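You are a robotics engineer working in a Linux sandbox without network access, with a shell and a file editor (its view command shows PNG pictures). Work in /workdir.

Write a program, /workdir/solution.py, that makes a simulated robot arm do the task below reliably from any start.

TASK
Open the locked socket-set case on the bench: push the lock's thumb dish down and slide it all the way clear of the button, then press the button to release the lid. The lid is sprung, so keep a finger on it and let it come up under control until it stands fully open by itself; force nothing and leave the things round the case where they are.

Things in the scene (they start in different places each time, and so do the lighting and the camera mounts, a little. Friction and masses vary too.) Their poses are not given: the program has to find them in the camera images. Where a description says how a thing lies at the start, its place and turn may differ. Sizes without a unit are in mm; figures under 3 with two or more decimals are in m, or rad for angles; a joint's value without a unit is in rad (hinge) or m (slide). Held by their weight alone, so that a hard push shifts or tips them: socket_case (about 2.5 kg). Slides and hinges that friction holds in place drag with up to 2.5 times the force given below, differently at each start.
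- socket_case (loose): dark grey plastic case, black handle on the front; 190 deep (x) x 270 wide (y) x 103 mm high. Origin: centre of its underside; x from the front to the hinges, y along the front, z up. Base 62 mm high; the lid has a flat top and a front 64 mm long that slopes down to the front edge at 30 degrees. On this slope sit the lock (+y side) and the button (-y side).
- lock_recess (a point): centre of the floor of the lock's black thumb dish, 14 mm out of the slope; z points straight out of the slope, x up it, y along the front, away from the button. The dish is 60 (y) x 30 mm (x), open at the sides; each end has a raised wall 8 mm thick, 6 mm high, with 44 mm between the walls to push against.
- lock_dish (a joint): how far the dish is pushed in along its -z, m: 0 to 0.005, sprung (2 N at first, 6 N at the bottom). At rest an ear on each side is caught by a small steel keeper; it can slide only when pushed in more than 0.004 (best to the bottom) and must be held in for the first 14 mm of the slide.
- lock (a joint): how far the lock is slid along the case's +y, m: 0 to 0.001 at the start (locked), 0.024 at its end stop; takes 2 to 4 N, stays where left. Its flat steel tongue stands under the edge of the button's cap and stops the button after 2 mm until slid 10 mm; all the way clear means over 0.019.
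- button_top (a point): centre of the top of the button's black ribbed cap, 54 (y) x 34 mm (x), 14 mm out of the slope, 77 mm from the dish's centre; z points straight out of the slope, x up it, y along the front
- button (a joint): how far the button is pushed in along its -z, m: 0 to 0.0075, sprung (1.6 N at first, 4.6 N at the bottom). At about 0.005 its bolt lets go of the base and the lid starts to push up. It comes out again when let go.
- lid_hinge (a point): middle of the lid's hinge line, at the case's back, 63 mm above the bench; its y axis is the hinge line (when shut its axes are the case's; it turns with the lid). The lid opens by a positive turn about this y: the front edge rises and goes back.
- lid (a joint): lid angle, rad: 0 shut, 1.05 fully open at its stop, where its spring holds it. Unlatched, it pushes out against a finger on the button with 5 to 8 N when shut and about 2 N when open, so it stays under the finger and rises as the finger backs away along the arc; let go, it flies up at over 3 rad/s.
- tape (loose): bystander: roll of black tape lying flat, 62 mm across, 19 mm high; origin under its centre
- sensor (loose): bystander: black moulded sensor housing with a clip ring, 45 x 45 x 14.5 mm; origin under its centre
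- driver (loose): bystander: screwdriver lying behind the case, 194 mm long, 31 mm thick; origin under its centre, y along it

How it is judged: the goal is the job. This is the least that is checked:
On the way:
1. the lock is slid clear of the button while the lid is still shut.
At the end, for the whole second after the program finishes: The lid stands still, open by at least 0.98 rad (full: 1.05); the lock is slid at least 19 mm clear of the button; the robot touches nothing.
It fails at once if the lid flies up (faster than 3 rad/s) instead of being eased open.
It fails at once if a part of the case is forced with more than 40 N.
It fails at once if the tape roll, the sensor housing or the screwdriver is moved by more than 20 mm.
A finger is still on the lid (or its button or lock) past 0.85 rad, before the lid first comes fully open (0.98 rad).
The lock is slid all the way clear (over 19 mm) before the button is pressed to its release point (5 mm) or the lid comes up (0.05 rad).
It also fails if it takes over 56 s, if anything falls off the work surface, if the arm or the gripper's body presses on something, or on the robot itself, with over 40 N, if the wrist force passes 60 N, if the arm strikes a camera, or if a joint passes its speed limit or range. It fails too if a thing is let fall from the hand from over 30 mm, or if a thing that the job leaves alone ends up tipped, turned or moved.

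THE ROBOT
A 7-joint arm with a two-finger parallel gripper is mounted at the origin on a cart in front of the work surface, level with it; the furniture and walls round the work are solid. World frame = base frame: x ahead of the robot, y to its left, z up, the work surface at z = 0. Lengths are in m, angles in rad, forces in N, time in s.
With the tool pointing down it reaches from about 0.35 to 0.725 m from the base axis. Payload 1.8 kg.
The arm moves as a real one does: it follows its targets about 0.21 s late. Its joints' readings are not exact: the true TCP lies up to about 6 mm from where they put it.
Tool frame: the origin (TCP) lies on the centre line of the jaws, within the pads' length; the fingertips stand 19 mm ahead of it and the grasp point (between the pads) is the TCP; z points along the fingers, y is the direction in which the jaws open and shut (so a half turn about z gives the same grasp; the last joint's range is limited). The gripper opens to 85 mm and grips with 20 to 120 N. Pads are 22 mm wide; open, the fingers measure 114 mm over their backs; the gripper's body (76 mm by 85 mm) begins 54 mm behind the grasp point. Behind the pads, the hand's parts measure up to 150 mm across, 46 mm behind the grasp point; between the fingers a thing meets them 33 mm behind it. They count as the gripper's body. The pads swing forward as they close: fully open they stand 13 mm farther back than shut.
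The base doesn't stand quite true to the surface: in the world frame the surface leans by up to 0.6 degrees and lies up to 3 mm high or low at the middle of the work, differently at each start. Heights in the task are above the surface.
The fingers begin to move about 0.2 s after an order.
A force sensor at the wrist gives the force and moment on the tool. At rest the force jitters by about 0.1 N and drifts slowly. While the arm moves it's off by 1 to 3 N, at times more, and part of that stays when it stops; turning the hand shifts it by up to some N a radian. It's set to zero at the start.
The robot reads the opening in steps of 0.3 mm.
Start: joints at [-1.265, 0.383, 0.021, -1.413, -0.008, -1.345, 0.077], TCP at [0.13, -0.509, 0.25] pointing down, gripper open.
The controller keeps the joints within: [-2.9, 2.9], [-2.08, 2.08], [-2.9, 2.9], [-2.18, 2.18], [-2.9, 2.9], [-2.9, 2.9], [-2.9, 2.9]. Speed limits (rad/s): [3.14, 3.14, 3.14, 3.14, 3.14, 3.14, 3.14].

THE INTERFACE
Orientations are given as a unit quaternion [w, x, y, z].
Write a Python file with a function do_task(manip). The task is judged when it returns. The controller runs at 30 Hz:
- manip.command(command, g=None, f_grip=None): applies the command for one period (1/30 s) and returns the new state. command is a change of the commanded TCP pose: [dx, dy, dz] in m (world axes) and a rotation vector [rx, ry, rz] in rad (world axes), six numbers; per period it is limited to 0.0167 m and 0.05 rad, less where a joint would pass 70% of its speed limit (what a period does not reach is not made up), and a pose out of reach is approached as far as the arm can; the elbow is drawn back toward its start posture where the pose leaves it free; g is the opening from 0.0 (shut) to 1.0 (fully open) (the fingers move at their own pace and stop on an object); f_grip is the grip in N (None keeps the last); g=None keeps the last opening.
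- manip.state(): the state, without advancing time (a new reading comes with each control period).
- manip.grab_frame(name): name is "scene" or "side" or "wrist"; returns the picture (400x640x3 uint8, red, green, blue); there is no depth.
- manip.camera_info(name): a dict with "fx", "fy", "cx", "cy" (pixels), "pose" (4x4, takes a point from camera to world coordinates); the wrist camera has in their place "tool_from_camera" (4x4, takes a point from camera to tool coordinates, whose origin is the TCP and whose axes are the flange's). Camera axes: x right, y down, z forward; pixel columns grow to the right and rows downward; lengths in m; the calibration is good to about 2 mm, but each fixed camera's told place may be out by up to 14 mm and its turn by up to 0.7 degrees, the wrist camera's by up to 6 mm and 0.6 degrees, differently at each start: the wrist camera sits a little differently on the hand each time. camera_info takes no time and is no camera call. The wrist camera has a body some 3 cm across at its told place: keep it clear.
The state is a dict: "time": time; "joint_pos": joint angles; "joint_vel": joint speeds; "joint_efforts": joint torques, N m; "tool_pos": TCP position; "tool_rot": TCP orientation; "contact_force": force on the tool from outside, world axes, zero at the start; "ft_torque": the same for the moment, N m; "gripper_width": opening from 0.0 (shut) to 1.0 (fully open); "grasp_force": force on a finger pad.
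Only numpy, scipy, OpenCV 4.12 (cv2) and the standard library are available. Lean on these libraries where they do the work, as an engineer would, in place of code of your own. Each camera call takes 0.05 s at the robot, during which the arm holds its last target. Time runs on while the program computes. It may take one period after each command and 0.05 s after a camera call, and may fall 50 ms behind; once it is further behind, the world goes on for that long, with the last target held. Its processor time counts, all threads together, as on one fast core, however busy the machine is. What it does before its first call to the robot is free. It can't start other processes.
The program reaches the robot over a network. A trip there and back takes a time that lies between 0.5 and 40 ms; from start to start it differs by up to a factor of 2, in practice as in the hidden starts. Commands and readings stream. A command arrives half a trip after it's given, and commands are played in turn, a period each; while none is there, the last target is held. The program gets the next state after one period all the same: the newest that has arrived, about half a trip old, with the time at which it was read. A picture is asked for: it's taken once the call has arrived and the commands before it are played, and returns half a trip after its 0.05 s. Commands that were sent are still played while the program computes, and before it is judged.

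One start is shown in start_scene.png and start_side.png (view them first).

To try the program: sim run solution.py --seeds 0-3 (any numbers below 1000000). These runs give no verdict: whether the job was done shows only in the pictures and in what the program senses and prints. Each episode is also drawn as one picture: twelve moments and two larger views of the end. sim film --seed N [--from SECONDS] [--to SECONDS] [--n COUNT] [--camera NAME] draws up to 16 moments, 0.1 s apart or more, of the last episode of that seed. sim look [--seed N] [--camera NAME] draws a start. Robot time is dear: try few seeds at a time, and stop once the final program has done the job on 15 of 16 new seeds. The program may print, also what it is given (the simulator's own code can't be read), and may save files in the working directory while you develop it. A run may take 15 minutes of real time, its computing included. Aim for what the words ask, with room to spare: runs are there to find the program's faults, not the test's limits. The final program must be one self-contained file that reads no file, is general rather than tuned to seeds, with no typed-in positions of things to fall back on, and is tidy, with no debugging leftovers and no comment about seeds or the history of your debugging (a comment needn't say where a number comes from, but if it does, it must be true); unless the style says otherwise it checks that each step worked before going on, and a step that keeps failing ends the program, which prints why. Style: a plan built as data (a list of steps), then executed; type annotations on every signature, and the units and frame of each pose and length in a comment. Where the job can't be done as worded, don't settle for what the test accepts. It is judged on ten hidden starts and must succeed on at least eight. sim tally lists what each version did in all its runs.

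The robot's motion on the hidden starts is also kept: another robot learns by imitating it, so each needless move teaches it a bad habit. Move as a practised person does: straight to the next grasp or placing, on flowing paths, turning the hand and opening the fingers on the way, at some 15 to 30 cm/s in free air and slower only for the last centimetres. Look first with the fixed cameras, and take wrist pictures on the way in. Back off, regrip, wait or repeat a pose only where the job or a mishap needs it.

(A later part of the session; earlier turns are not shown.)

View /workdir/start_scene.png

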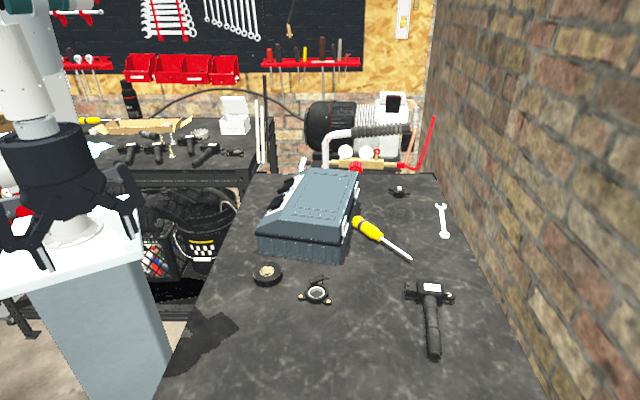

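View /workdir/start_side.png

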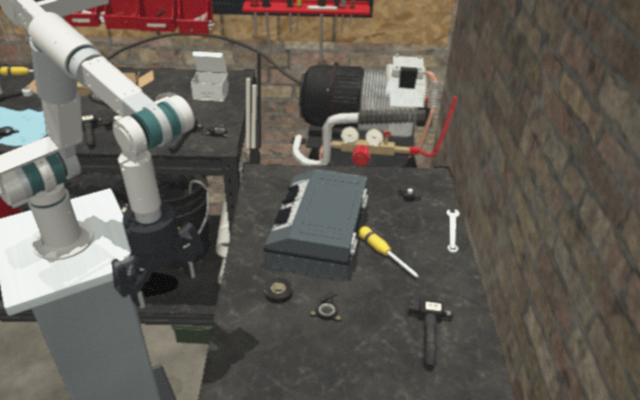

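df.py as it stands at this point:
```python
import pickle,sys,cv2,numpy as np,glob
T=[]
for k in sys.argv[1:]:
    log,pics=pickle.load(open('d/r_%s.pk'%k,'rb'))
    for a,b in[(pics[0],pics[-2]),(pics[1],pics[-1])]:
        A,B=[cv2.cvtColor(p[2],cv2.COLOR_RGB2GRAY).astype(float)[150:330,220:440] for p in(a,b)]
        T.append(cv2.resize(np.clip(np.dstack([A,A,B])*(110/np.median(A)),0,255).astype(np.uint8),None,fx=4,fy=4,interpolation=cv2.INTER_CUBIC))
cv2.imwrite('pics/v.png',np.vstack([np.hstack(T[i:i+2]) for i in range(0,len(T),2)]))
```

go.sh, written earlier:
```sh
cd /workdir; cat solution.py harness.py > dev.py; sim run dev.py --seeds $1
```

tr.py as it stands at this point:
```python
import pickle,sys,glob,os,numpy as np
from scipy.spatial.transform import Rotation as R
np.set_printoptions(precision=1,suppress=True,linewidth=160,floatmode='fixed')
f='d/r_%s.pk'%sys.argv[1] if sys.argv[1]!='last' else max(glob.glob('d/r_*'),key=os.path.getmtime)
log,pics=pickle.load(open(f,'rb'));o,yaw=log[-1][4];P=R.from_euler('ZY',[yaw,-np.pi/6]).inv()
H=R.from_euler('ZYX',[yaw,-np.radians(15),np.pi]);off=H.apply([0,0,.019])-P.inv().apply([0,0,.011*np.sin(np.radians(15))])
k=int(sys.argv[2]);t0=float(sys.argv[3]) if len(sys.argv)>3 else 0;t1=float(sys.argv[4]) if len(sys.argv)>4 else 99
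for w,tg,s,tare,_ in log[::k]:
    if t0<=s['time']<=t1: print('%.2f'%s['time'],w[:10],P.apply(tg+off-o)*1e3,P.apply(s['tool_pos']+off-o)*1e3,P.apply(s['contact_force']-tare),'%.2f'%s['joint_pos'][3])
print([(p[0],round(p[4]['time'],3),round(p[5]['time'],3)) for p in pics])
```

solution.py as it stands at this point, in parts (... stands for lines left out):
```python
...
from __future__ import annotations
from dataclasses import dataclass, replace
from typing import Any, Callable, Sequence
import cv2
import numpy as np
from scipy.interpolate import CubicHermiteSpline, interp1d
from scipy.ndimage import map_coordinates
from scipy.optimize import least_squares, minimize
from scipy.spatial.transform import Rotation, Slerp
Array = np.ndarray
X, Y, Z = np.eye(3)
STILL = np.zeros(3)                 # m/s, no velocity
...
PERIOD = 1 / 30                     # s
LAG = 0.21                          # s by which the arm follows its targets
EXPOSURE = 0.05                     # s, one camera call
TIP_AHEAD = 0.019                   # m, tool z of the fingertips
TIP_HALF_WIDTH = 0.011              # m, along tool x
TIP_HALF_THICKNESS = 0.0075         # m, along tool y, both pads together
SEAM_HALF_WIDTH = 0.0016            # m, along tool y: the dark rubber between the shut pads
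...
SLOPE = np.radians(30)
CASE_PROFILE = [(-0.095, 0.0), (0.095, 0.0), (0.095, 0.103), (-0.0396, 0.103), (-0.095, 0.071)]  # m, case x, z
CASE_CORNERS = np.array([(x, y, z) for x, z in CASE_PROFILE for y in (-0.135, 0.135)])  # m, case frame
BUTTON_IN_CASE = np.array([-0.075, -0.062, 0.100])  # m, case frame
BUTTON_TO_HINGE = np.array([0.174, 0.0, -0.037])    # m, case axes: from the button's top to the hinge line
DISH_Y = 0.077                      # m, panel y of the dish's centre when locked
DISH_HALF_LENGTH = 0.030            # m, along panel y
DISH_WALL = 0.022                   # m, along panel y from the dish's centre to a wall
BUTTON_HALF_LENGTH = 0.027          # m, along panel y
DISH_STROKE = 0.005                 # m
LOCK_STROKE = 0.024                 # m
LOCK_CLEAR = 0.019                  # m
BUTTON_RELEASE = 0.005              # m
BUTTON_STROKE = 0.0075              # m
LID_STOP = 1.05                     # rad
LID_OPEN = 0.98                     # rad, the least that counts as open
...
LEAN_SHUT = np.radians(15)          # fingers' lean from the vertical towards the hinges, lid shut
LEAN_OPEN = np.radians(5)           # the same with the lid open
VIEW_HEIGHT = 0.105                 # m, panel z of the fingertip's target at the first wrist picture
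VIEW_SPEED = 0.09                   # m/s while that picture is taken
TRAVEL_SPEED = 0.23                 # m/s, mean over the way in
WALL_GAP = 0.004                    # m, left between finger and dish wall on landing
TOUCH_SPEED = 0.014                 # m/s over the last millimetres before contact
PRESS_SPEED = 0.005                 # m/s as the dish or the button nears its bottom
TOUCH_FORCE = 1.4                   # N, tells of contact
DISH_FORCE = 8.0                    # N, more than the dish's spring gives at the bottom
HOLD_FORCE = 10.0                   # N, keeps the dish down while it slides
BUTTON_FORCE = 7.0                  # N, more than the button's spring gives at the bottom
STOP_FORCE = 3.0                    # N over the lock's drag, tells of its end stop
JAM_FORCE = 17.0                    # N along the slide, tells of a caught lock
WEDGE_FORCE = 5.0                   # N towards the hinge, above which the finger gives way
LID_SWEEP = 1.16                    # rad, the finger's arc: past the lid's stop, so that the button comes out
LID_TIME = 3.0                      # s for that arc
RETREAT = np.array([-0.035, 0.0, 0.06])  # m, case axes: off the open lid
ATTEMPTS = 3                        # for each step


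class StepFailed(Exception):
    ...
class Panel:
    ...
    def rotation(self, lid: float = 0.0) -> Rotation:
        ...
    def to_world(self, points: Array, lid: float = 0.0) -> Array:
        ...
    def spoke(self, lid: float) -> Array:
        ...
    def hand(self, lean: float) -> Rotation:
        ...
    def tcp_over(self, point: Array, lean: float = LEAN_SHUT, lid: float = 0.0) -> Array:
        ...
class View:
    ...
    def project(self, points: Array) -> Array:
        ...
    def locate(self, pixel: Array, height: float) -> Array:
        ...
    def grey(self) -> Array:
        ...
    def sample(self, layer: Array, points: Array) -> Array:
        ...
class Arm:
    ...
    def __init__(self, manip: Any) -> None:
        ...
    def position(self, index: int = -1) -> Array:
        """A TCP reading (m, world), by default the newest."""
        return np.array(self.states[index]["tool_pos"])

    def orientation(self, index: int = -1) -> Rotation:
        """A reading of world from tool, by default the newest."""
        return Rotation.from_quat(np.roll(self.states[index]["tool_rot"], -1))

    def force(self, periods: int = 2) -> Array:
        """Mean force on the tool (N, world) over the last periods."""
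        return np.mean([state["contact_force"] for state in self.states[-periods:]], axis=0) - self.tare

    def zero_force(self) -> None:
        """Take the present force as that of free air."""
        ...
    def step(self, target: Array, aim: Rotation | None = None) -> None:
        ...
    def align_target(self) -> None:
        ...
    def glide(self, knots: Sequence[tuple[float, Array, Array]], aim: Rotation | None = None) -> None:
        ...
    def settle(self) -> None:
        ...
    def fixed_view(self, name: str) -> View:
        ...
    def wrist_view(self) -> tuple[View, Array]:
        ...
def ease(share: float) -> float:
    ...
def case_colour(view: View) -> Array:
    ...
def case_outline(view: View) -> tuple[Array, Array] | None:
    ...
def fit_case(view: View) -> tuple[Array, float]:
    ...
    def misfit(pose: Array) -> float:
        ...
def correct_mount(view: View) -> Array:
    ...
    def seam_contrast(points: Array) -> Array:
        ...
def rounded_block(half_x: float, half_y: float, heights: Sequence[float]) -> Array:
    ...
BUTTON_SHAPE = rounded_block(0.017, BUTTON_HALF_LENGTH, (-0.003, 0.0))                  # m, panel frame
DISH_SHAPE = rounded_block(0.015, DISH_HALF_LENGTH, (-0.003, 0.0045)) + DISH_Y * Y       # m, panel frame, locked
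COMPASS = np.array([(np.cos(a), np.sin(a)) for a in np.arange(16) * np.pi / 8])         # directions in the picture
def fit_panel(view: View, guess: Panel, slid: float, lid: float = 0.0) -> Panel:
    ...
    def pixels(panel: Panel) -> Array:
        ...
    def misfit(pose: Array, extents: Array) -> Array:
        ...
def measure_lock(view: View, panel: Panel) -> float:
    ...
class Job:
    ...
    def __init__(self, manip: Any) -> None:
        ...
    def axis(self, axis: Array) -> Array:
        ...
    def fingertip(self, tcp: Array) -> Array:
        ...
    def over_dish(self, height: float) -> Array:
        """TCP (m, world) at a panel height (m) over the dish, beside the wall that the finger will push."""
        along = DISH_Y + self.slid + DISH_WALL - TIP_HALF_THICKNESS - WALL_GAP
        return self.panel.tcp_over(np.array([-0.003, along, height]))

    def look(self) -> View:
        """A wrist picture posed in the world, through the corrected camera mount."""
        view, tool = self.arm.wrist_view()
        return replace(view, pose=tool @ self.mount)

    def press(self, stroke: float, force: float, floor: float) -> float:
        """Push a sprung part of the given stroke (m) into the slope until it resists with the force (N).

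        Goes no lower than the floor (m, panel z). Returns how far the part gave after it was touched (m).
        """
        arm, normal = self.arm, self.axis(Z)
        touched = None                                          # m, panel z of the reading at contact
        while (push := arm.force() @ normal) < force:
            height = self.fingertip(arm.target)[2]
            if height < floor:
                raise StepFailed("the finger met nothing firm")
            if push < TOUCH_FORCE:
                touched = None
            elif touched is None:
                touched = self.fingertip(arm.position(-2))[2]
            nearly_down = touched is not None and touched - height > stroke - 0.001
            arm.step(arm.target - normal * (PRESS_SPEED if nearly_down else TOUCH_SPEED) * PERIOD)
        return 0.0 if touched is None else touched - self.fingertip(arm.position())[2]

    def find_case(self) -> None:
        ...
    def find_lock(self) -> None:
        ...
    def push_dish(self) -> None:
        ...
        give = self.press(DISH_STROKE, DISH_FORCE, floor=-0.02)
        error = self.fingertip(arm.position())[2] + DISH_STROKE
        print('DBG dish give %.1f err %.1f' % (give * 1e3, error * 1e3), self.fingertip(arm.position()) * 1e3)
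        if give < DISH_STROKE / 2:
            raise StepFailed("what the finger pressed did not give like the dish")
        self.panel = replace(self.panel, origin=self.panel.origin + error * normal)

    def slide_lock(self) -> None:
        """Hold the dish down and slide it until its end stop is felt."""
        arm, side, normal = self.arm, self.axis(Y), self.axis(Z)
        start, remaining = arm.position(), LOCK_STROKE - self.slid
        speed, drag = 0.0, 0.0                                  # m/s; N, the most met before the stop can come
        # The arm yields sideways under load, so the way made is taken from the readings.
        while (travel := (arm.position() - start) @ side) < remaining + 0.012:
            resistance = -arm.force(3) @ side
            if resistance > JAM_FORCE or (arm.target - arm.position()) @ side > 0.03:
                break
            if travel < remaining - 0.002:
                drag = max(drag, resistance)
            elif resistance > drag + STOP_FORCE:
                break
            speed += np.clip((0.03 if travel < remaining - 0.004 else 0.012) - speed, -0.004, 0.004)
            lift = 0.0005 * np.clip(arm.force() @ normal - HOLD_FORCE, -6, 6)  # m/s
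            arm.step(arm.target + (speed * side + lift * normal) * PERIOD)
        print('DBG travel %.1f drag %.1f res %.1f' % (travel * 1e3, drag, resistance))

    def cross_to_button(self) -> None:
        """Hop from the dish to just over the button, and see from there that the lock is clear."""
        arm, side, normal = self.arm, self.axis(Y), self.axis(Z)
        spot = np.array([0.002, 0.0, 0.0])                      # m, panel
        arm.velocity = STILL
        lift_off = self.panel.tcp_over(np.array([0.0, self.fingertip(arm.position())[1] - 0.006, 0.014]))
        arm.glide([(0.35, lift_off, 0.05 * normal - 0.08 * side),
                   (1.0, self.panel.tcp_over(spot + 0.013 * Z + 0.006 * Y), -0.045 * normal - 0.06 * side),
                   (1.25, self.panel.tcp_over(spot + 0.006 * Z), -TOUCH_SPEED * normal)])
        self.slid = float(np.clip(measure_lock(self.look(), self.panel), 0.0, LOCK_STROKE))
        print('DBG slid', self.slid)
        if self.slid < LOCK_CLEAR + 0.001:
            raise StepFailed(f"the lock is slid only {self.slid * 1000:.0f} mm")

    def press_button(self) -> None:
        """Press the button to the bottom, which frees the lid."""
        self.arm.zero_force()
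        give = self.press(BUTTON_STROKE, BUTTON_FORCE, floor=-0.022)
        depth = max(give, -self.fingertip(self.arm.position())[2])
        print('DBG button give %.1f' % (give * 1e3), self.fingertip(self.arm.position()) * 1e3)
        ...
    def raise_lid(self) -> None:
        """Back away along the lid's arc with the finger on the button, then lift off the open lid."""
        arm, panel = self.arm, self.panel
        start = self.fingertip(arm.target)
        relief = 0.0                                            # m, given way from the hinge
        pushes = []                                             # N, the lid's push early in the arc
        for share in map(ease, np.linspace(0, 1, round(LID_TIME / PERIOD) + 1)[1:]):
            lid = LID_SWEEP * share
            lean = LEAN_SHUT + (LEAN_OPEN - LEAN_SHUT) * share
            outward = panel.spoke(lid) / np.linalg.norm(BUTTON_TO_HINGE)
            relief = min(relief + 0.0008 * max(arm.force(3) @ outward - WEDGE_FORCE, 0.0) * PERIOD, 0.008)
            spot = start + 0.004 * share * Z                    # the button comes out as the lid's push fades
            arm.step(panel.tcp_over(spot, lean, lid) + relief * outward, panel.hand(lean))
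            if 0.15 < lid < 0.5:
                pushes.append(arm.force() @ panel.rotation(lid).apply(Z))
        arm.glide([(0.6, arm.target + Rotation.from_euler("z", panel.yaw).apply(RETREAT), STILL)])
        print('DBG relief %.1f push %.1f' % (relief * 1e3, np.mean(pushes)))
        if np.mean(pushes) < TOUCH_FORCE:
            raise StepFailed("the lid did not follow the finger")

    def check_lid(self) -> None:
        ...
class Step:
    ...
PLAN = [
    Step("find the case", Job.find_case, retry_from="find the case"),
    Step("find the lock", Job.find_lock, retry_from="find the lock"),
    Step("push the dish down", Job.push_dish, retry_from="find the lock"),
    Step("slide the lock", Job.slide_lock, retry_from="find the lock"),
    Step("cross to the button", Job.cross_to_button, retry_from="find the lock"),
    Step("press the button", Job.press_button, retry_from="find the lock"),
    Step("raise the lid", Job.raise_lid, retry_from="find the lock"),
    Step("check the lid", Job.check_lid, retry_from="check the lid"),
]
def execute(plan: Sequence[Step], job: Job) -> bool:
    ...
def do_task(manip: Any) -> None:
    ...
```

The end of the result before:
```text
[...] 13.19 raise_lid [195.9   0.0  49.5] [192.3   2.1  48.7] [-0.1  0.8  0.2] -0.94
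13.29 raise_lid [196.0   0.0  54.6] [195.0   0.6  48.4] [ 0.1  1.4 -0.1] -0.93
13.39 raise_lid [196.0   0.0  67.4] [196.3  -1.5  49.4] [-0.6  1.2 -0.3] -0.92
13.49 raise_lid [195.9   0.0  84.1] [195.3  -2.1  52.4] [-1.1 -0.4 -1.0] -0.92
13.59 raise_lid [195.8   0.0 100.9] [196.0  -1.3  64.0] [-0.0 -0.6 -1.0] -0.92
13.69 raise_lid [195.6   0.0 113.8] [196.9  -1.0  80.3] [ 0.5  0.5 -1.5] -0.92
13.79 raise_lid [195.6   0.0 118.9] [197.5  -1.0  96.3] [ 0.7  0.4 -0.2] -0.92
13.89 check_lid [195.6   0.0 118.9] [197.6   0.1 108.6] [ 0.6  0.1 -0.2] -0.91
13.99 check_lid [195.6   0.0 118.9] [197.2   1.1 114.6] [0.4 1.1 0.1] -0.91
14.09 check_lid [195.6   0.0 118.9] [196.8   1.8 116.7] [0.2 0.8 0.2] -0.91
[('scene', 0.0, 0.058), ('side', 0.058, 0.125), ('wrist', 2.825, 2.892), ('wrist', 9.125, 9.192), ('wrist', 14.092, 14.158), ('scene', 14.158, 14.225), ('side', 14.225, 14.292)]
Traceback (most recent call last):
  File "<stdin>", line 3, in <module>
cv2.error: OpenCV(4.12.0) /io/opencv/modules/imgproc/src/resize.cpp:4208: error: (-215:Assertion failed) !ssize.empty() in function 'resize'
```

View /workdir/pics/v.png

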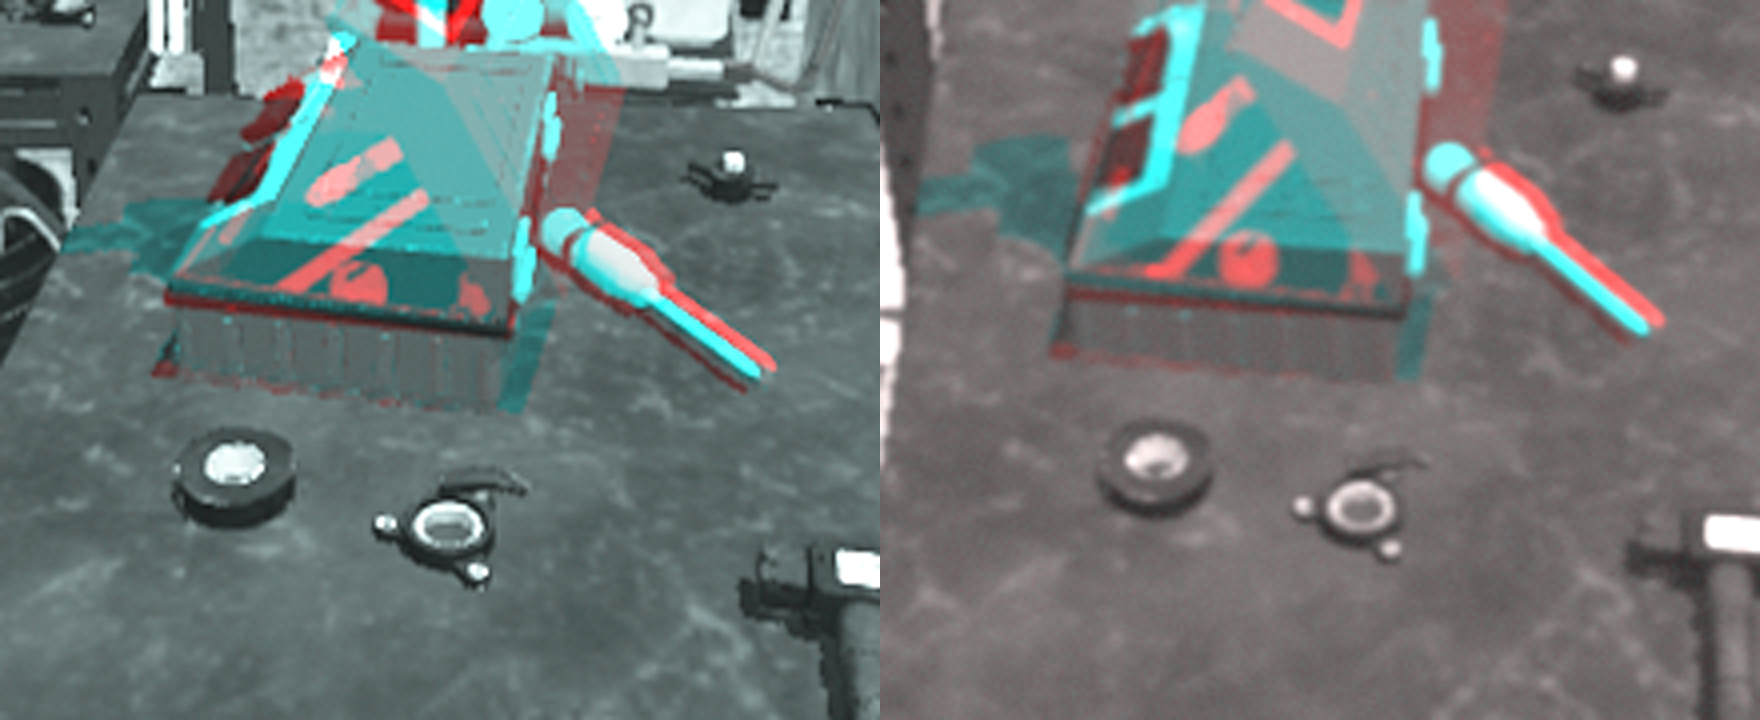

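```bash
cd /workdir; python3 - <<'E'
import cv2,glob,os,numpy as np
I=cv2.imread('pics/part_2_1.png');print(I.shape)
T=[cv2.resize(I[225*(i//4)+85:225*(i//4)+180,300*(i%4)+100:300*(i%4)+225],None,fx=3,fy=3,interpolation=cv2.INTER_CUBIC) for i in range(16)]
A=cv2.cvtColor(T[0],cv2.COLOR_BGR2GRAY)
T=[np.clip(np.dstack([A,A,cv2.cvtColor(t,cv2.COLOR_BGR2GRAY)])*2.2,0,255).astype(np.uint8) for t in T]
cv2.imwrite('pics/v.png',np.vstack([np.hstack(T[i:i+4]) for i in range(0,16,4)]))
E
```

View /workdir/pics/v.png

```text
(900, 1200, 3)
```

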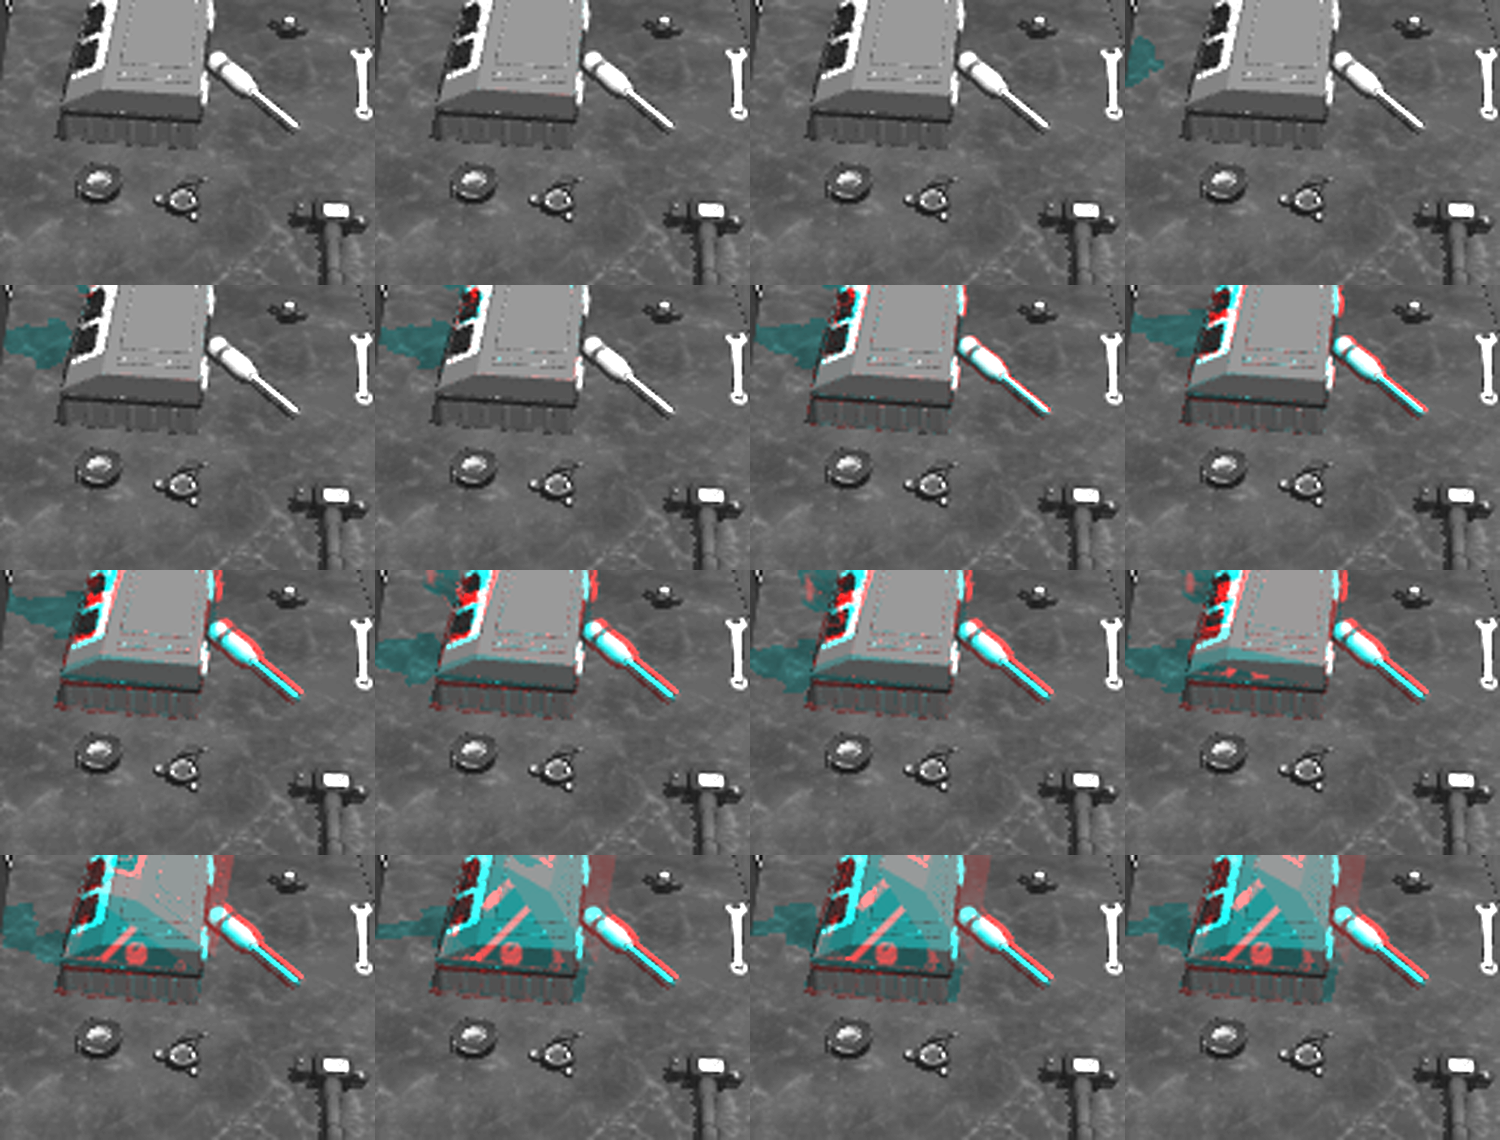

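```bash
cd /workdir; python3 - <<'E'
s=open('solution.py').read()
def rep(a,b):
    global s
    assert s.count(a)==1,a
    s=s.replace(a,b)
a=s.index('    def slide_lock');b=s.index("    def cross_to_button")
s=s[:a]+'''    def slide_lock(self) -> None:
        """Hold the dish down and slide it until its end stop is felt.

        The case slips easily, so the finger's load is kept upright, where it adds to the case's grip on the bench.
        The arm has play across its own plane: the target's lead over the finger is laid in that direction, and
        the way made is taken from the readings.
        """
        arm, side = self.arm, self.axis(Y)
        back = np.cross(side, Z)                                # world, level, towards the hinges
        play = np.cross(Z, arm.position())
        play = play / (play @ side)                             # world, per unit of way along the slide
        start, start_target, remaining = arm.position(), arm.target, LOCK_STROKE - self.slid
        ordered, speed = 0.0, 0.0                               # m and m/s of the target along the slide
        drag = 0.0                                              # N, the most met before the stop can come
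        trim = np.zeros(2)                                      # m, along back and up: keeps the load upright
        while (travel := (arm.position() - start) @ side) < remaining + WALL_GAP + 0.001:
            force, pace = arm.force(3), arm.speed() @ side
            resistance = -force @ side
            if travel < remaining - 0.002:
                drag = max(drag, resistance)
            elif resistance > drag + STOP_FORCE or pace < CREEP_SPEED / 2:
                break
            if resistance > JAM_FORCE or ordered - travel > 0.03:
                break
            coming = min(travel + LAG * max(pace, 0.0), ordered)
            cruising = 0.002 < travel and coming < remaining - 0.005
            speed += np.clip((SLIDE_SPEED if cruising else CREEP_SPEED) - speed, -0.004, 0.003)
            ordered += speed * PERIOD
            load = np.clip(HOLD_FORCE + 2 * (drag - 3), HOLD_FORCE, 22)
            trim = np.clip(trim + 0.0004 * PERIOD * np.array([force @ back, force @ Z - load]), -0.005, 0.005)
            arm.step(start_target + coming * side + (ordered - coming) * play + trim @ [back, Z])
        print('DBG travel %.1f ord %.1f drag %.1f res %.1f pace %.1f' % (travel * 1e3, ordered * 1e3, drag, resistance, pace * 1e3), trim * 1e3)

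'''+s[b:]
rep('''    def force(self''','''    def speed(self) -> Array:
        """The TCP's velocity (m/s, world) over the last readings."""
        return (self.position() - self.position(-5)) / (self.states[-1]["time"] - self.states[-5]["time"])

    def force(self''')
rep('''HOLD_FORCE = 10.0                   # N, keeps the dish down while it slides''','''HOLD_FORCE = 14.0                   # N, upright: keeps the dish down while it slides''')
rep("STOP_FORCE = 3.0 ","STOP_FORCE = 1.5 ")
rep("WEDGE_FORCE = 5.0 ","WEDGE_FORCE = 2.5 ")
rep("TOUCH_FORCE = 1.4 ","SLIDE_SPEED = 0.025                 # m/s in the middle of the lock's stroke\nCREEP_SPEED = 0.013                 # m/s at its ends\nTOUCH_FORCE = 1.4 ")
rep('''            arm.step(arm.target - normal * (PRESS''','''            heading = -normal if touched is None else arm.aim.apply(Z)
            arm.step(arm.target + heading * (PRESS''')
rep('''        Goes no lower than the floor (m, panel z). Returns how far the part gave after it was touched (m).
''','''        After contact the push is along the fingers, steeper than the slope's normal, so as not to shove the case.
        Goes no lower than the floor (m, panel z). Returns how far the part gave after it was touched (m).
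''')
rep("* PERIOD, 0.008)","* PERIOD, 0.005)")
rep("np.array([-0.003, along","np.array([-0.001, along")
rep("np.array([0.002, 0.0, 0.0])","np.array([0.003, 0.0, 0.0])")
open('solution.py','w').write(s)
t=open('tr.py').read()
t=t.replace("'%.2f'%s['joint_pos'][3]","R.from_euler('z',-yaw).apply(s['contact_force']-tare)")
open('tr.py','w').write(t)
E
bash go.sh 1; python3 tr.py last 2 4.5 13; python3 df.py 0.2392
```

View /workdir/pics/v.png

```text
seed 1: ran (15.87 s)
  peaks (forces smoothed over 0.04 s; joint_speed as a share of its limit): {'wrist_N': 14.97, 'joint_speed': 0.17}
  printed:
    DBG [(array([ 0.579 , -0.2409, -0.6505]), np.float64(0.9568010347747529)), (array([ 0.5749, -0.2523, -0.6597]), np.float64(0.9718917803251615))]
    DBG mount [5.3253 3.4    2.298 ] Panel(origin=array([ 0.4858, -0.2347,  0.0937]), yaw=np.float64(-0.6440552106299428)) [ 6.149  15.3526 -6.2503]
    DBG dish give 6.2 err 1.2 [-0.2216 88.9591 -3.8266]
    DBG travel 24.1 ord 37.9 drag 3.8 res 3.8 pace 6.3 [-3.6196 -4.2438]
    DBG slid 0.02375000000000001
    DBG button give 8.1 [ 3.0149  0.9969 -6.3882]
    DBG relief 1.4 push 4.5
    DBG lid 1.035 [-1.4804  1.9876 -4.3796]
    The lid stands open and the lock is slid 24 mm.
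    rec 0.2392
seed 1 drawn, picture: /workdir/pics/film_7_1.png
1 run
4.56 push_dish [-0.6 88.0  0.3] [ 0.7 88.8  2.6] [0.9 0.2 0.5] [0.6 0.2 0.9]
4.62 push_dish [-0.6 88.0 -0.6] [ 0.7 88.8  1.6] [1.2 0.2 0.3] [0.9 0.2 0.8]
4.69 push_dish [-0.6 88.0 -1.6] [ 0.7 88.9  0.9] [ 0.8 -0.4  2.1] [-0.4 -0.4  2.2]
4.76 push_dish [-0.9 88.0 -2.5] [ 0.7 88.9  0.0] [ 0.9 -0.4  2.8] [-0.6 -0.4  2.9]
4.83 push_dish [-1.0 88.0 -3.1] [ 0.7 88.9 -0.8] [ 0.4 -0.0  3.5] [-1.4 -0.0  3.3]
4.89 push_dish [-1.1 88.0 -3.4] [ 0.6 88.9 -1.7] [ 0.6 -0.3  4.2] [-1.6 -0.3  4.0]
4.96 push_dish [-1.2 88.0 -3.7] [ 0.6 88.9 -2.5] [ 0.5 -1.1  4.9] [-2.0 -1.1  4.5]
5.03 push_dish [-1.3 88.0 -4.1] [ 0.6 88.9 -3.1] [ 0.8 -0.8  5.3] [-2.0 -0.8  5.0]
5.09 push_dish [-1.4 88.0 -4.4] [ 0.6 88.9 -3.6] [ 0.8 -0.7  5.9] [-2.3 -0.7  5.5]
5.16 push_dish [-1.5 88.0 -4.7] [ 0.5 88.9 -4.0] [ 1.1 -0.8  6.0] [-2.0 -0.8  5.7]
5.22 push_dish [-1.5 88.0 -5.0] [ 0.5 88.9 -4.4] [ 1.0 -0.4  6.9] [-2.6 -0.4  6.5]
5.29 push_dish [-1.6 88.0 -5.3] [ 0.5 88.9 -4.6] [ 0.8 -1.1  7.8] [-3.2 -1.1  7.1]
5.36 push_dish [-1.7 88.0 -5.7] [ 0.2 88.9 -4.9] [ 0.9 -1.1  7.9] [-3.2 -1.1  7.3]
5.42 slide_lock [-1.9 88.1 -5.9] [ 0.1 89.0 -5.0] [ 0.8 -1.1  9.1] [-3.9 -1.1  8.2]
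5.49 slide_lock [-2.2 88.6 -5.9] [ 0.1 89.0 -5.2] [ 0.9 -1.0 10.2] [-4.4 -1.0  9.3]
5.56 slide_lock [-2.6 89.4 -5.8] [ 0.1 88.9 -5.3] [ 1.0 -1.1 11.2] [-4.7 -1.1 10.2]
5.62 slide_lock [-3.1 90.3 -5.6] [ 0.1 89.0 -5.4] [ 0.7 -1.5 11.7] [-5.3 -1.5 10.5]
5.69 slide_lock [-3.5 91.2 -5.5] [ 0.1 89.1 -5.4] [ 0.9 -2.0 11.7] [-5.1 -2.0 10.6]
5.76 slide_lock [-3.9 92.0 -5.4] [ 0.1 89.1 -5.4] [ 0.8 -2.1 11.8] [-5.2 -2.1 10.6]
5.83 slide_lock [-4.3 92.9 -5.2] [ 0.0 89.1 -5.4] [ 1.3 -2.1 12.1] [-4.9 -2.1 11.1]
5.89 slide_lock [-4.8 93.8 -5.1] [-0.0 89.1 -5.5] [ 0.9 -2.0 12.0] [-5.2 -2.0 10.8]
5.96 slide_lock [-5.2 94.6 -4.9] [-0.0 89.1 -5.5] [ 1.2 -2.0 12.1] [-5.0 -2.0 11.0]
6.03 slide_lock [-5.6 95.5 -4.8] [-0.0 89.2 -5.4] [ 1.3 -2.3 11.3] [-4.6 -2.3 10.4]
6.09 slide_lock [-6.1 96.4 -4.6] [-0.1 89.2 -5.3] [ 1.5 -1.8 11.0] [-4.2 -1.8 10.3]
6.16 slide_lock [-6.5 97.2 -4.5] [-0.1 89.2 -5.3] [ 1.8 -1.8 10.3] [-3.6 -1.8  9.8]
6.22 slide_lock [-6.8 98.1 -4.4] [-0.1 89.2 -5.2] [ 1.8 -1.7 10.2] [-3.6 -1.7  9.7]
6.29 slide_lock [-7.3 99.0 -4.3] [-0.1 89.2 -5.2] [ 1.9 -1.8  9.6] [-3.2 -1.8  9.3]
6.36 slide_lock [-7.7 99.8 -4.2] [-0.2 89.2 -5.1] [ 1.9 -1.8  9.2] [-3.0 -1.8  8.9]
6.42 slide_lock [ -8.1 100.7  -4.1] [-0.2 89.2 -5.2] [ 2.4 -2.2  9.1] [-2.5 -2.2  9.1]
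6.49 slide_lock [ -8.5 101.6  -4.0] [-0.3 89.3 -5.1] [ 2.4 -3.1  8.4] [-2.1 -3.1  8.5]
6.56 slide_lock [ -8.8 102.4  -4.0] [-0.2 89.3 -5.1] [ 2.6 -3.0  8.5] [-2.0 -3.0  8.7]
6.62 slide_lock [ -9.1 103.3  -4.0] [-0.3 89.8 -5.1] [ 2.5 -2.8  8.3] [-2.0 -2.8  8.5]
6.69 slide_lock [ -9.1 104.2  -4.2] [-0.3 90.3 -5.1] [ 2.7 -3.4  8.7] [-2.0 -3.4  8.9]
6.76 slide_lock [ -9.1 105.0  -4.3] [-0.3 91.0 -5.1] [ 2.9 -3.1  8.4] [-1.6 -3.1  8.7]
6.83 slide_lock [ -9.2 106.2  -4.5] [-0.3 91.9 -5.1] [ 2.6 -3.1  8.3] [-1.9 -3.1  8.5]
6.89 slide_lock [ -9.4 107.8  -4.6] [-0.4 92.8 -5.2] [ 2.9 -3.4  8.6] [-1.8 -3.4  8.9]
6.96 slide_lock [ -9.7 109.4  -4.6] [-0.4 93.9 -5.3] [ 2.2 -3.2  9.8] [-3.0 -3.2  9.6]
7.03 slide_lock [ -9.8 111.1  -4.7] [-0.4 95.2 -5.3] [ 2.7 -3.4 10.0] [-2.6 -3.4 10.0]
7.09 slide_lock [ -9.7 112.8  -4.9] [-0.3 96.8 -5.4] [ 2.5 -3.3 10.1] [-2.9 -3.3 10.0]
7.16 slide_lock [ -9.7 114.4  -5.1] [-0.4 98.5 -5.5] [ 1.8 -2.9 10.8] [-3.9 -2.9 10.3]
7.22 slide_lock [ -9.6 116.1  -5.3] [ -0.4 100.3  -5.6] [ 2.4 -3.7 10.5] [-3.2 -3.7 10.3]
7.29 slide_lock [ -9.6 117.8  -5.4] [ -0.4 102.0  -5.6] [ 2.8 -3.8 11.2] [-3.2 -3.8 11.1]
7.36 slide_lock [ -9.8 119.3  -5.4] [ -0.4 103.8  -5.7] [ 2.2 -3.9 12.7] [-4.5 -3.9 12.1]
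7.42 slide_lock [ -9.6 120.3  -5.7] [ -0.4 105.6  -5.8] [ 2.3 -3.5 12.5] [-4.3 -3.5 12.0]
7.49 slide_lock [ -9.4 121.2  -5.9] [ -0.4 107.3  -5.8] [ 2.7 -3.3 13.0] [-4.1 -3.3 12.6]
7.56 slide_lock [ -9.4 122.0  -6.0] [ -0.4 108.9  -5.9] [ 2.4 -3.5 13.1] [-4.5 -3.5 12.5]
7.62 slide_lock [ -9.5 122.9  -6.1] [ -0.4 110.3  -6.0] [ 2.2 -3.2 13.6] [-4.9 -3.2 12.9]
7.69 slide_lock [ -9.6 123.8  -6.0] [ -0.4 111.6  -6.0] [ 2.7 -3.5 13.9] [-4.6 -3.5 13.4]
7.76 slide_lock [ -9.8 124.6  -6.0] [ -0.4 112.7  -6.1] [ 3.4 -3.6 14.5] [-4.3 -3.6 14.3]
7.83 slide_lock [-10.2 125.5  -5.8] [ -0.4 113.0  -6.1] [ 2.4 -3.4 15.2] [-5.6 -3.4 14.3]
7.89 cross_to_b [-10.4 125.7  -5.2] [ -0.3 113.2  -6.2] [ 2.2 -3.8 14.4] [-5.3 -3.8 13.5]
7.96 cross_to_b [ -8.6 123.9  -2.8] [  0.2 113.7  -6.3] [ 3.1 -3.5 12.4] [-3.5 -3.5 12.3]
8.03 cross_to_b [ -5.7 120.6   1.3] [  0.2 113.7  -6.1] [ 2.8 -3.7 11.3] [-3.2 -3.7 11.2]
8.09 cross_to_b [ -2.6 116.3   6.1] [  0.2 113.7  -5.9] [ 3.5 -3.0  9.6] [-1.7 -3.0 10.0]
8.16 cross_to_b [ -0.3 111.4  10.8] [  0.3 113.5  -4.8] [ 4.0 -1.5  4.7] [ 1.1 -1.5  6.1]
8.22 cross_to_b [  0.4 106.1  14.6] [  0.6 113.4  -1.9] [ 3.4 -1.4  3.4] [ 1.2 -1.4  4.6]
8.29 cross_to_b [ 0.5 98.8 17.3] [ -1.4 114.9   2.0] [-0.0 -1.3  1.8] [-0.9 -1.3  1.5]
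8.36 cross_to_b [ 0.7 89.0 19.3] [ -1.1 116.2   6.8] [ 0.7 -0.2  0.5] [ 0.4 -0.2  0.8]
8.43 cross_to_b [ 1.1 77.4 20.6] [  0.8 111.8  11.3] [1.3 0.8 0.7] [0.8 0.8 1.3]
8.49 cross_to_b [ 1.5 64.8 21.2] [  1.8 102.9  14.4] [ 0.6  1.0 -0.4] [ 0.7  1.0 -0.0]
8.56 cross_to_b [ 2.0 51.8 21.1] [ 1.6 93.6 16.9] [-0.3  1.1  0.4] [-0.5  1.1  0.2]
8.62 cross_to_b [ 2.4 39.1 20.5] [ 2.2 82.0 18.5] [0.3 1.4 0.3] [0.1 1.4 0.4]
8.69 cross_to_b [ 2.8 27.3 19.2] [ 3.0 69.8 19.3] [ 0.2 -0.1 -0.4] [ 0.4 -0.1 -0.3]
8.76 cross_to_b [ 3.1 17.3 17.3] [ 3.6 57.4 19.3] [ 1.4  0.6 -0.2] [1.4 0.6 0.5]
8.82 cross_to_b [ 3.3  9.6 15.0] [ 4.2 45.1 18.8] [ 1.6 -0.6 -0.3] [ 1.6 -0.6  0.6]
8.89 cross_to_b [ 3.4  4.9 12.1] [ 4.7 33.2 17.7] [ 0.2 -1.3 -0.4] [ 0.4 -1.3 -0.3]
8.96 cross_to_b [3.4 2.2 9.7] [ 5.4 21.7 15.8] [ 0.1 -0.3  0.7] [-0.3 -0.3  0.7]
9.03 cross_to_b [3.4 0.7 7.9] [ 6.1 12.7 14.0] [ 0.9 -1.4 -0.2] [ 0.9 -1.4  0.3]
9.09 cross_to_b [3.4 0.1 6.5] [ 6.1  8.6 12.6] [ 0.2 -0.2 -0.2] [ 0.3 -0.2 -0.1]
9.22 press_butt [ 3.4 -0.0  5.5] [6.3 3.3 9.4] [0.3 1.2 0.2] [0.2 1.2 0.3]
9.29 press_butt [ 3.4 -0.0  4.6] [5.8 2.5 7.8] [-0.5  1.4  0.3] [-0.6  1.4  0.0]
9.36 press_butt [ 3.4 -0.0  3.7] [5.5 1.9 6.6] [-0.1  0.4  0.3] [-0.2  0.4  0.2]
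9.43 press_butt [ 3.4 -0.0  2.7] [5.2 1.7 5.5] [-0.4  0.9  0.3] [-0.5  0.9  0.0]
9.49 press_butt [ 3.4 -0.0  1.8] [4.8 1.5 4.4] [-0.5  1.0  0.0] [-0.4  1.0 -0.2]
9.56 press_butt [ 3.4 -0.0  0.9] [4.5 1.3 3.3] [0.1 1.3 0.5] [-0.2  1.3  0.5]
9.62 press_butt [ 3.4 -0.0 -0.1] [4.1 1.0 2.2] [0.2 0.6 0.6] [-0.1  0.6  0.7]
9.69 press_butt [ 3.4 -0.0 -1.0] [4.0 1.0 1.4] [0.7 1.4 2.4] [-0.6  1.4  2.4]
9.76 press_butt [ 3.1 -0.0 -1.9] [4.0 1.0 0.5] [1.0 0.7 2.9] [-0.6  0.7  3.0]
9.82 press_butt [ 2.9 -0.0 -2.8] [ 3.8  1.0 -0.5] [1.5 1.1 3.1] [-0.2  1.1  3.5]
9.89 press_butt [ 2.7 -0.0 -3.7] [ 3.8  1.0 -1.4] [2.1 1.0 3.1] [0.3 1.0 3.7]
9.96 press_butt [ 2.4 -0.0 -4.6] [ 3.8  1.0 -2.3] [1.6 0.7 3.5] [-0.4  0.7  3.8]
10.03 press_butt [ 2.2 -0.0 -5.2] [ 3.9  1.0 -3.2] [1.8 0.9 3.7] [-0.3  0.9  4.1]
10.09 press_butt [ 2.2 -0.0 -5.5] [ 5.5  1.0 -4.1] [3.9 1.3 6.1] [0.3 1.3 7.3]
10.16 press_butt [ 2.1 -0.0 -5.9] [ 4.8  1.0 -4.7] [2.7 0.8 5.0] [-0.2  0.8  5.7]
10.22 press_butt [ 2.0 -0.0 -6.2] [ 4.4  0.9 -5.2] [2.6 1.0 5.3] [-0.4  1.0  5.9]
10.29 press_butt [ 1.9 -0.0 -6.5] [ 4.0  1.0 -5.6] [2.6 0.9 5.5] [-0.5  0.9  6.0]
10.36 press_butt [ 1.8 -0.0 -6.8] [ 3.7  1.0 -6.0] [1.8 0.9 6.0] [-1.4  0.9  6.1]
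10.43 press_butt [ 1.7 -0.0 -7.1] [ 3.4  1.0 -6.3] [1.5 0.7 6.8] [-2.1  0.7  6.7]
10.49 raise_lid [ 1.7 -0.0 -7.2] [ 3.4  1.0 -6.4] [1.6 0.6 8.2] [-2.7  0.6  7.9]
10.56 raise_lid [ 2.0 -0.0 -6.8] [ 3.4  0.9 -6.6] [1.6 0.8 9.8] [-3.6  0.8  9.3]
10.62 raise_lid [ 2.7 -0.0 -5.9] [ 3.4  1.0 -6.6] [ 1.8  1.2 10.5] [-3.7  1.2 10.0]
10.69 raise_lid [ 3.7 -0.0 -4.5] [ 3.3  0.9 -6.6] [ 1.3  0.8 10.5] [-4.1  0.8  9.7]
10.76 raise_lid [ 5.0 -0.0 -2.9] [ 3.5  0.9 -6.5] [0.5 0.7 9.1] [-4.1  0.7  8.1]
10.82 raise_lid [ 6.7 -0.0 -0.9] [ 3.6  1.0 -6.2] [0.5 0.8 6.4] [-2.7  0.8  5.8]
10.89 raise_lid [ 8.8 -0.0  1.3] [ 4.2  1.0 -5.5] [1.1 0.8 6.1] [-2.1  0.8  5.8]
10.96 raise_lid [11.3 -0.0  3.7] [ 5.1  1.0 -4.6] [1.7 1.0 6.4] [-1.8  1.0  6.4]
11.03 raise_lid [14.2 -0.0  6.3] [ 6.4  1.0 -3.4] [1.4 0.6 5.5] [-1.6  0.6  5.4]
11.09 raise_lid [17.4 -0.0  9.0] [ 8.4  1.0 -1.5] [1.6 0.4 5.6] [-1.4  0.4  5.7]
11.16 raise_lid [20.9 -0.0 11.9] [10.8  1.1  0.7] [1.5 1.1 4.6] [-1.0  1.1  4.7]
11.22 raise_lid [24.7 -0.0 14.9] [13.6  1.0  3.2] [1.4 1.6 5.4] [-1.5  1.6  5.3]
11.29 raise_lid [28.9 -0.0 18.0] [16.7  1.1  5.8] [1.5 1.5 5.3] [-1.3  1.5  5.4]
11.36 raise_lid [33.4 -0.0 21.1] [20.1  1.1  8.6] [1.9 1.8 4.9] [-0.8  1.8  5.2]
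11.43 raise_lid [38.2 -0.0 24.1] [24.0  1.1 11.5] [1.5 1.2 3.4] [-0.4  1.2  3.7]
11.49 raise_lid [43.4 -0.0 27.2] [28.5  1.1 14.8] [2.0 1.0 3.8] [-0.2  1.0  4.3]
11.56 raise_lid [49.0 -0.0 30.7] [33.2  1.1 17.8] [2.2 0.8 3.9] [-0.0  0.8  4.5]
11.62 raise_lid [54.8 -0.0 34.1] [38.2  1.1 21.2] [2.1 0.5 3.6] [0.1 0.5 4.2]
11.69 raise_lid [61.0 -0.0 37.3] [43.6  1.2 25.0] [1.2 0.7 2.8] [-0.4  0.7  3.0]
11.76 raise_lid [67.3 -0.0 40.3] [49.5  1.2 29.0] [3.0 1.1 3.0] [1.1 1.1 4.1]
11.82 raise_lid [73.9 -0.0 43.1] [55.8  1.2 32.6] [2.4 1.7 3.1] [0.6 1.7 3.9]
11.89 raise_lid [80.6 -0.0 45.7] [62.2  1.2 35.7] [2.0 1.5 4.1] [-0.3  1.5  4.5]
11.96 raise_lid [87.4 -0.0 48.1] [68.7  1.2 38.7] [3.3 1.1 2.6] [1.6 1.1 3.9]
12.03 raise_lid [94.3 -0.0 50.2] [75.6  1.2 41.3] [3.4 1.2 1.8] [2.0 1.2 3.2]
12.09 raise_lid [101.3  -0.0  51.9] [82.6  1.1 43.8] [2.4 1.7 0.6] [1.7 1.7 1.7]
12.16 raise_lid [108.3  -0.0  53.5] [89.3  1.2 46.1] [2.0 1.4 1.3] [1.1 1.4 2.1]
12.22 raise_lid [115.3  -0.0  54.7] [96.1  1.1 48.1] [2.4 1.4 2.9] [0.6 1.4 3.7]
12.29 raise_lid [122.2  -0.0  55.6] [103.0   1.1  49.9] [2.9 1.2 1.1] [2.0 1.2 2.4]
12.36 raise_lid [129.0  -0.0  56.3] [110.0   1.1  51.3] [2.5 1.2 0.4] [2.0 1.2 1.6]
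12.43 raise_lid [135.7  -0.0  56.8] [116.8   1.0  52.5] [3.0 0.5 0.9] [2.1 0.5 2.3]
12.49 raise_lid [142.1  -0.0  56.9] [123.5   1.0  53.4] [2.2 0.5 1.2] [1.3 0.5 2.1]
12.56 raise_lid [148.4  -0.0  56.9] [130.2   0.9  54.0] [2.9 1.4 0.3] [2.4 1.4 1.7]
12.62 raise_lid [154.4  -0.0  56.7] [136.7   0.7  54.4] [2.4 1.1 0.2] [2.0 1.1 1.4]
12.69 raise_lid [160.1  -0.0  56.3] [143.1   0.5  54.6] [2.2 0.9 0.9] [1.4 0.9 1.9]
12.76 raise_lid [165.5  -0.0  55.8] [149.3   0.4  54.6] [2.4 0.3 1.2] [1.5 0.3 2.2]
12.82 raise_lid [170.5  -0.0  55.1] [155.3   0.3  54.4] [2.2 1.0 0.1] [1.9 1.0 1.2]
12.89 raise_lid [175.1  -0.0  54.4] [160.9   0.1  53.9] [ 2.5  1.5 -0.6] [2.5 1.5 0.8]
12.96 raise_lid [179.3  -0.0  53.7] [166.2  -0.1  53.4] [2.4 1.9 0.4] [1.9 1.9 1.5]
[('scene', 0.0, 0.058), ('side', 0.058, 0.125), ('wrist', 2.825, 2.892), ('wrist', 9.125, 9.192), ('wrist', 14.358, 14.425), ('scene', 14.425, 14.492), ('side', 14.492, 14.558)]
```

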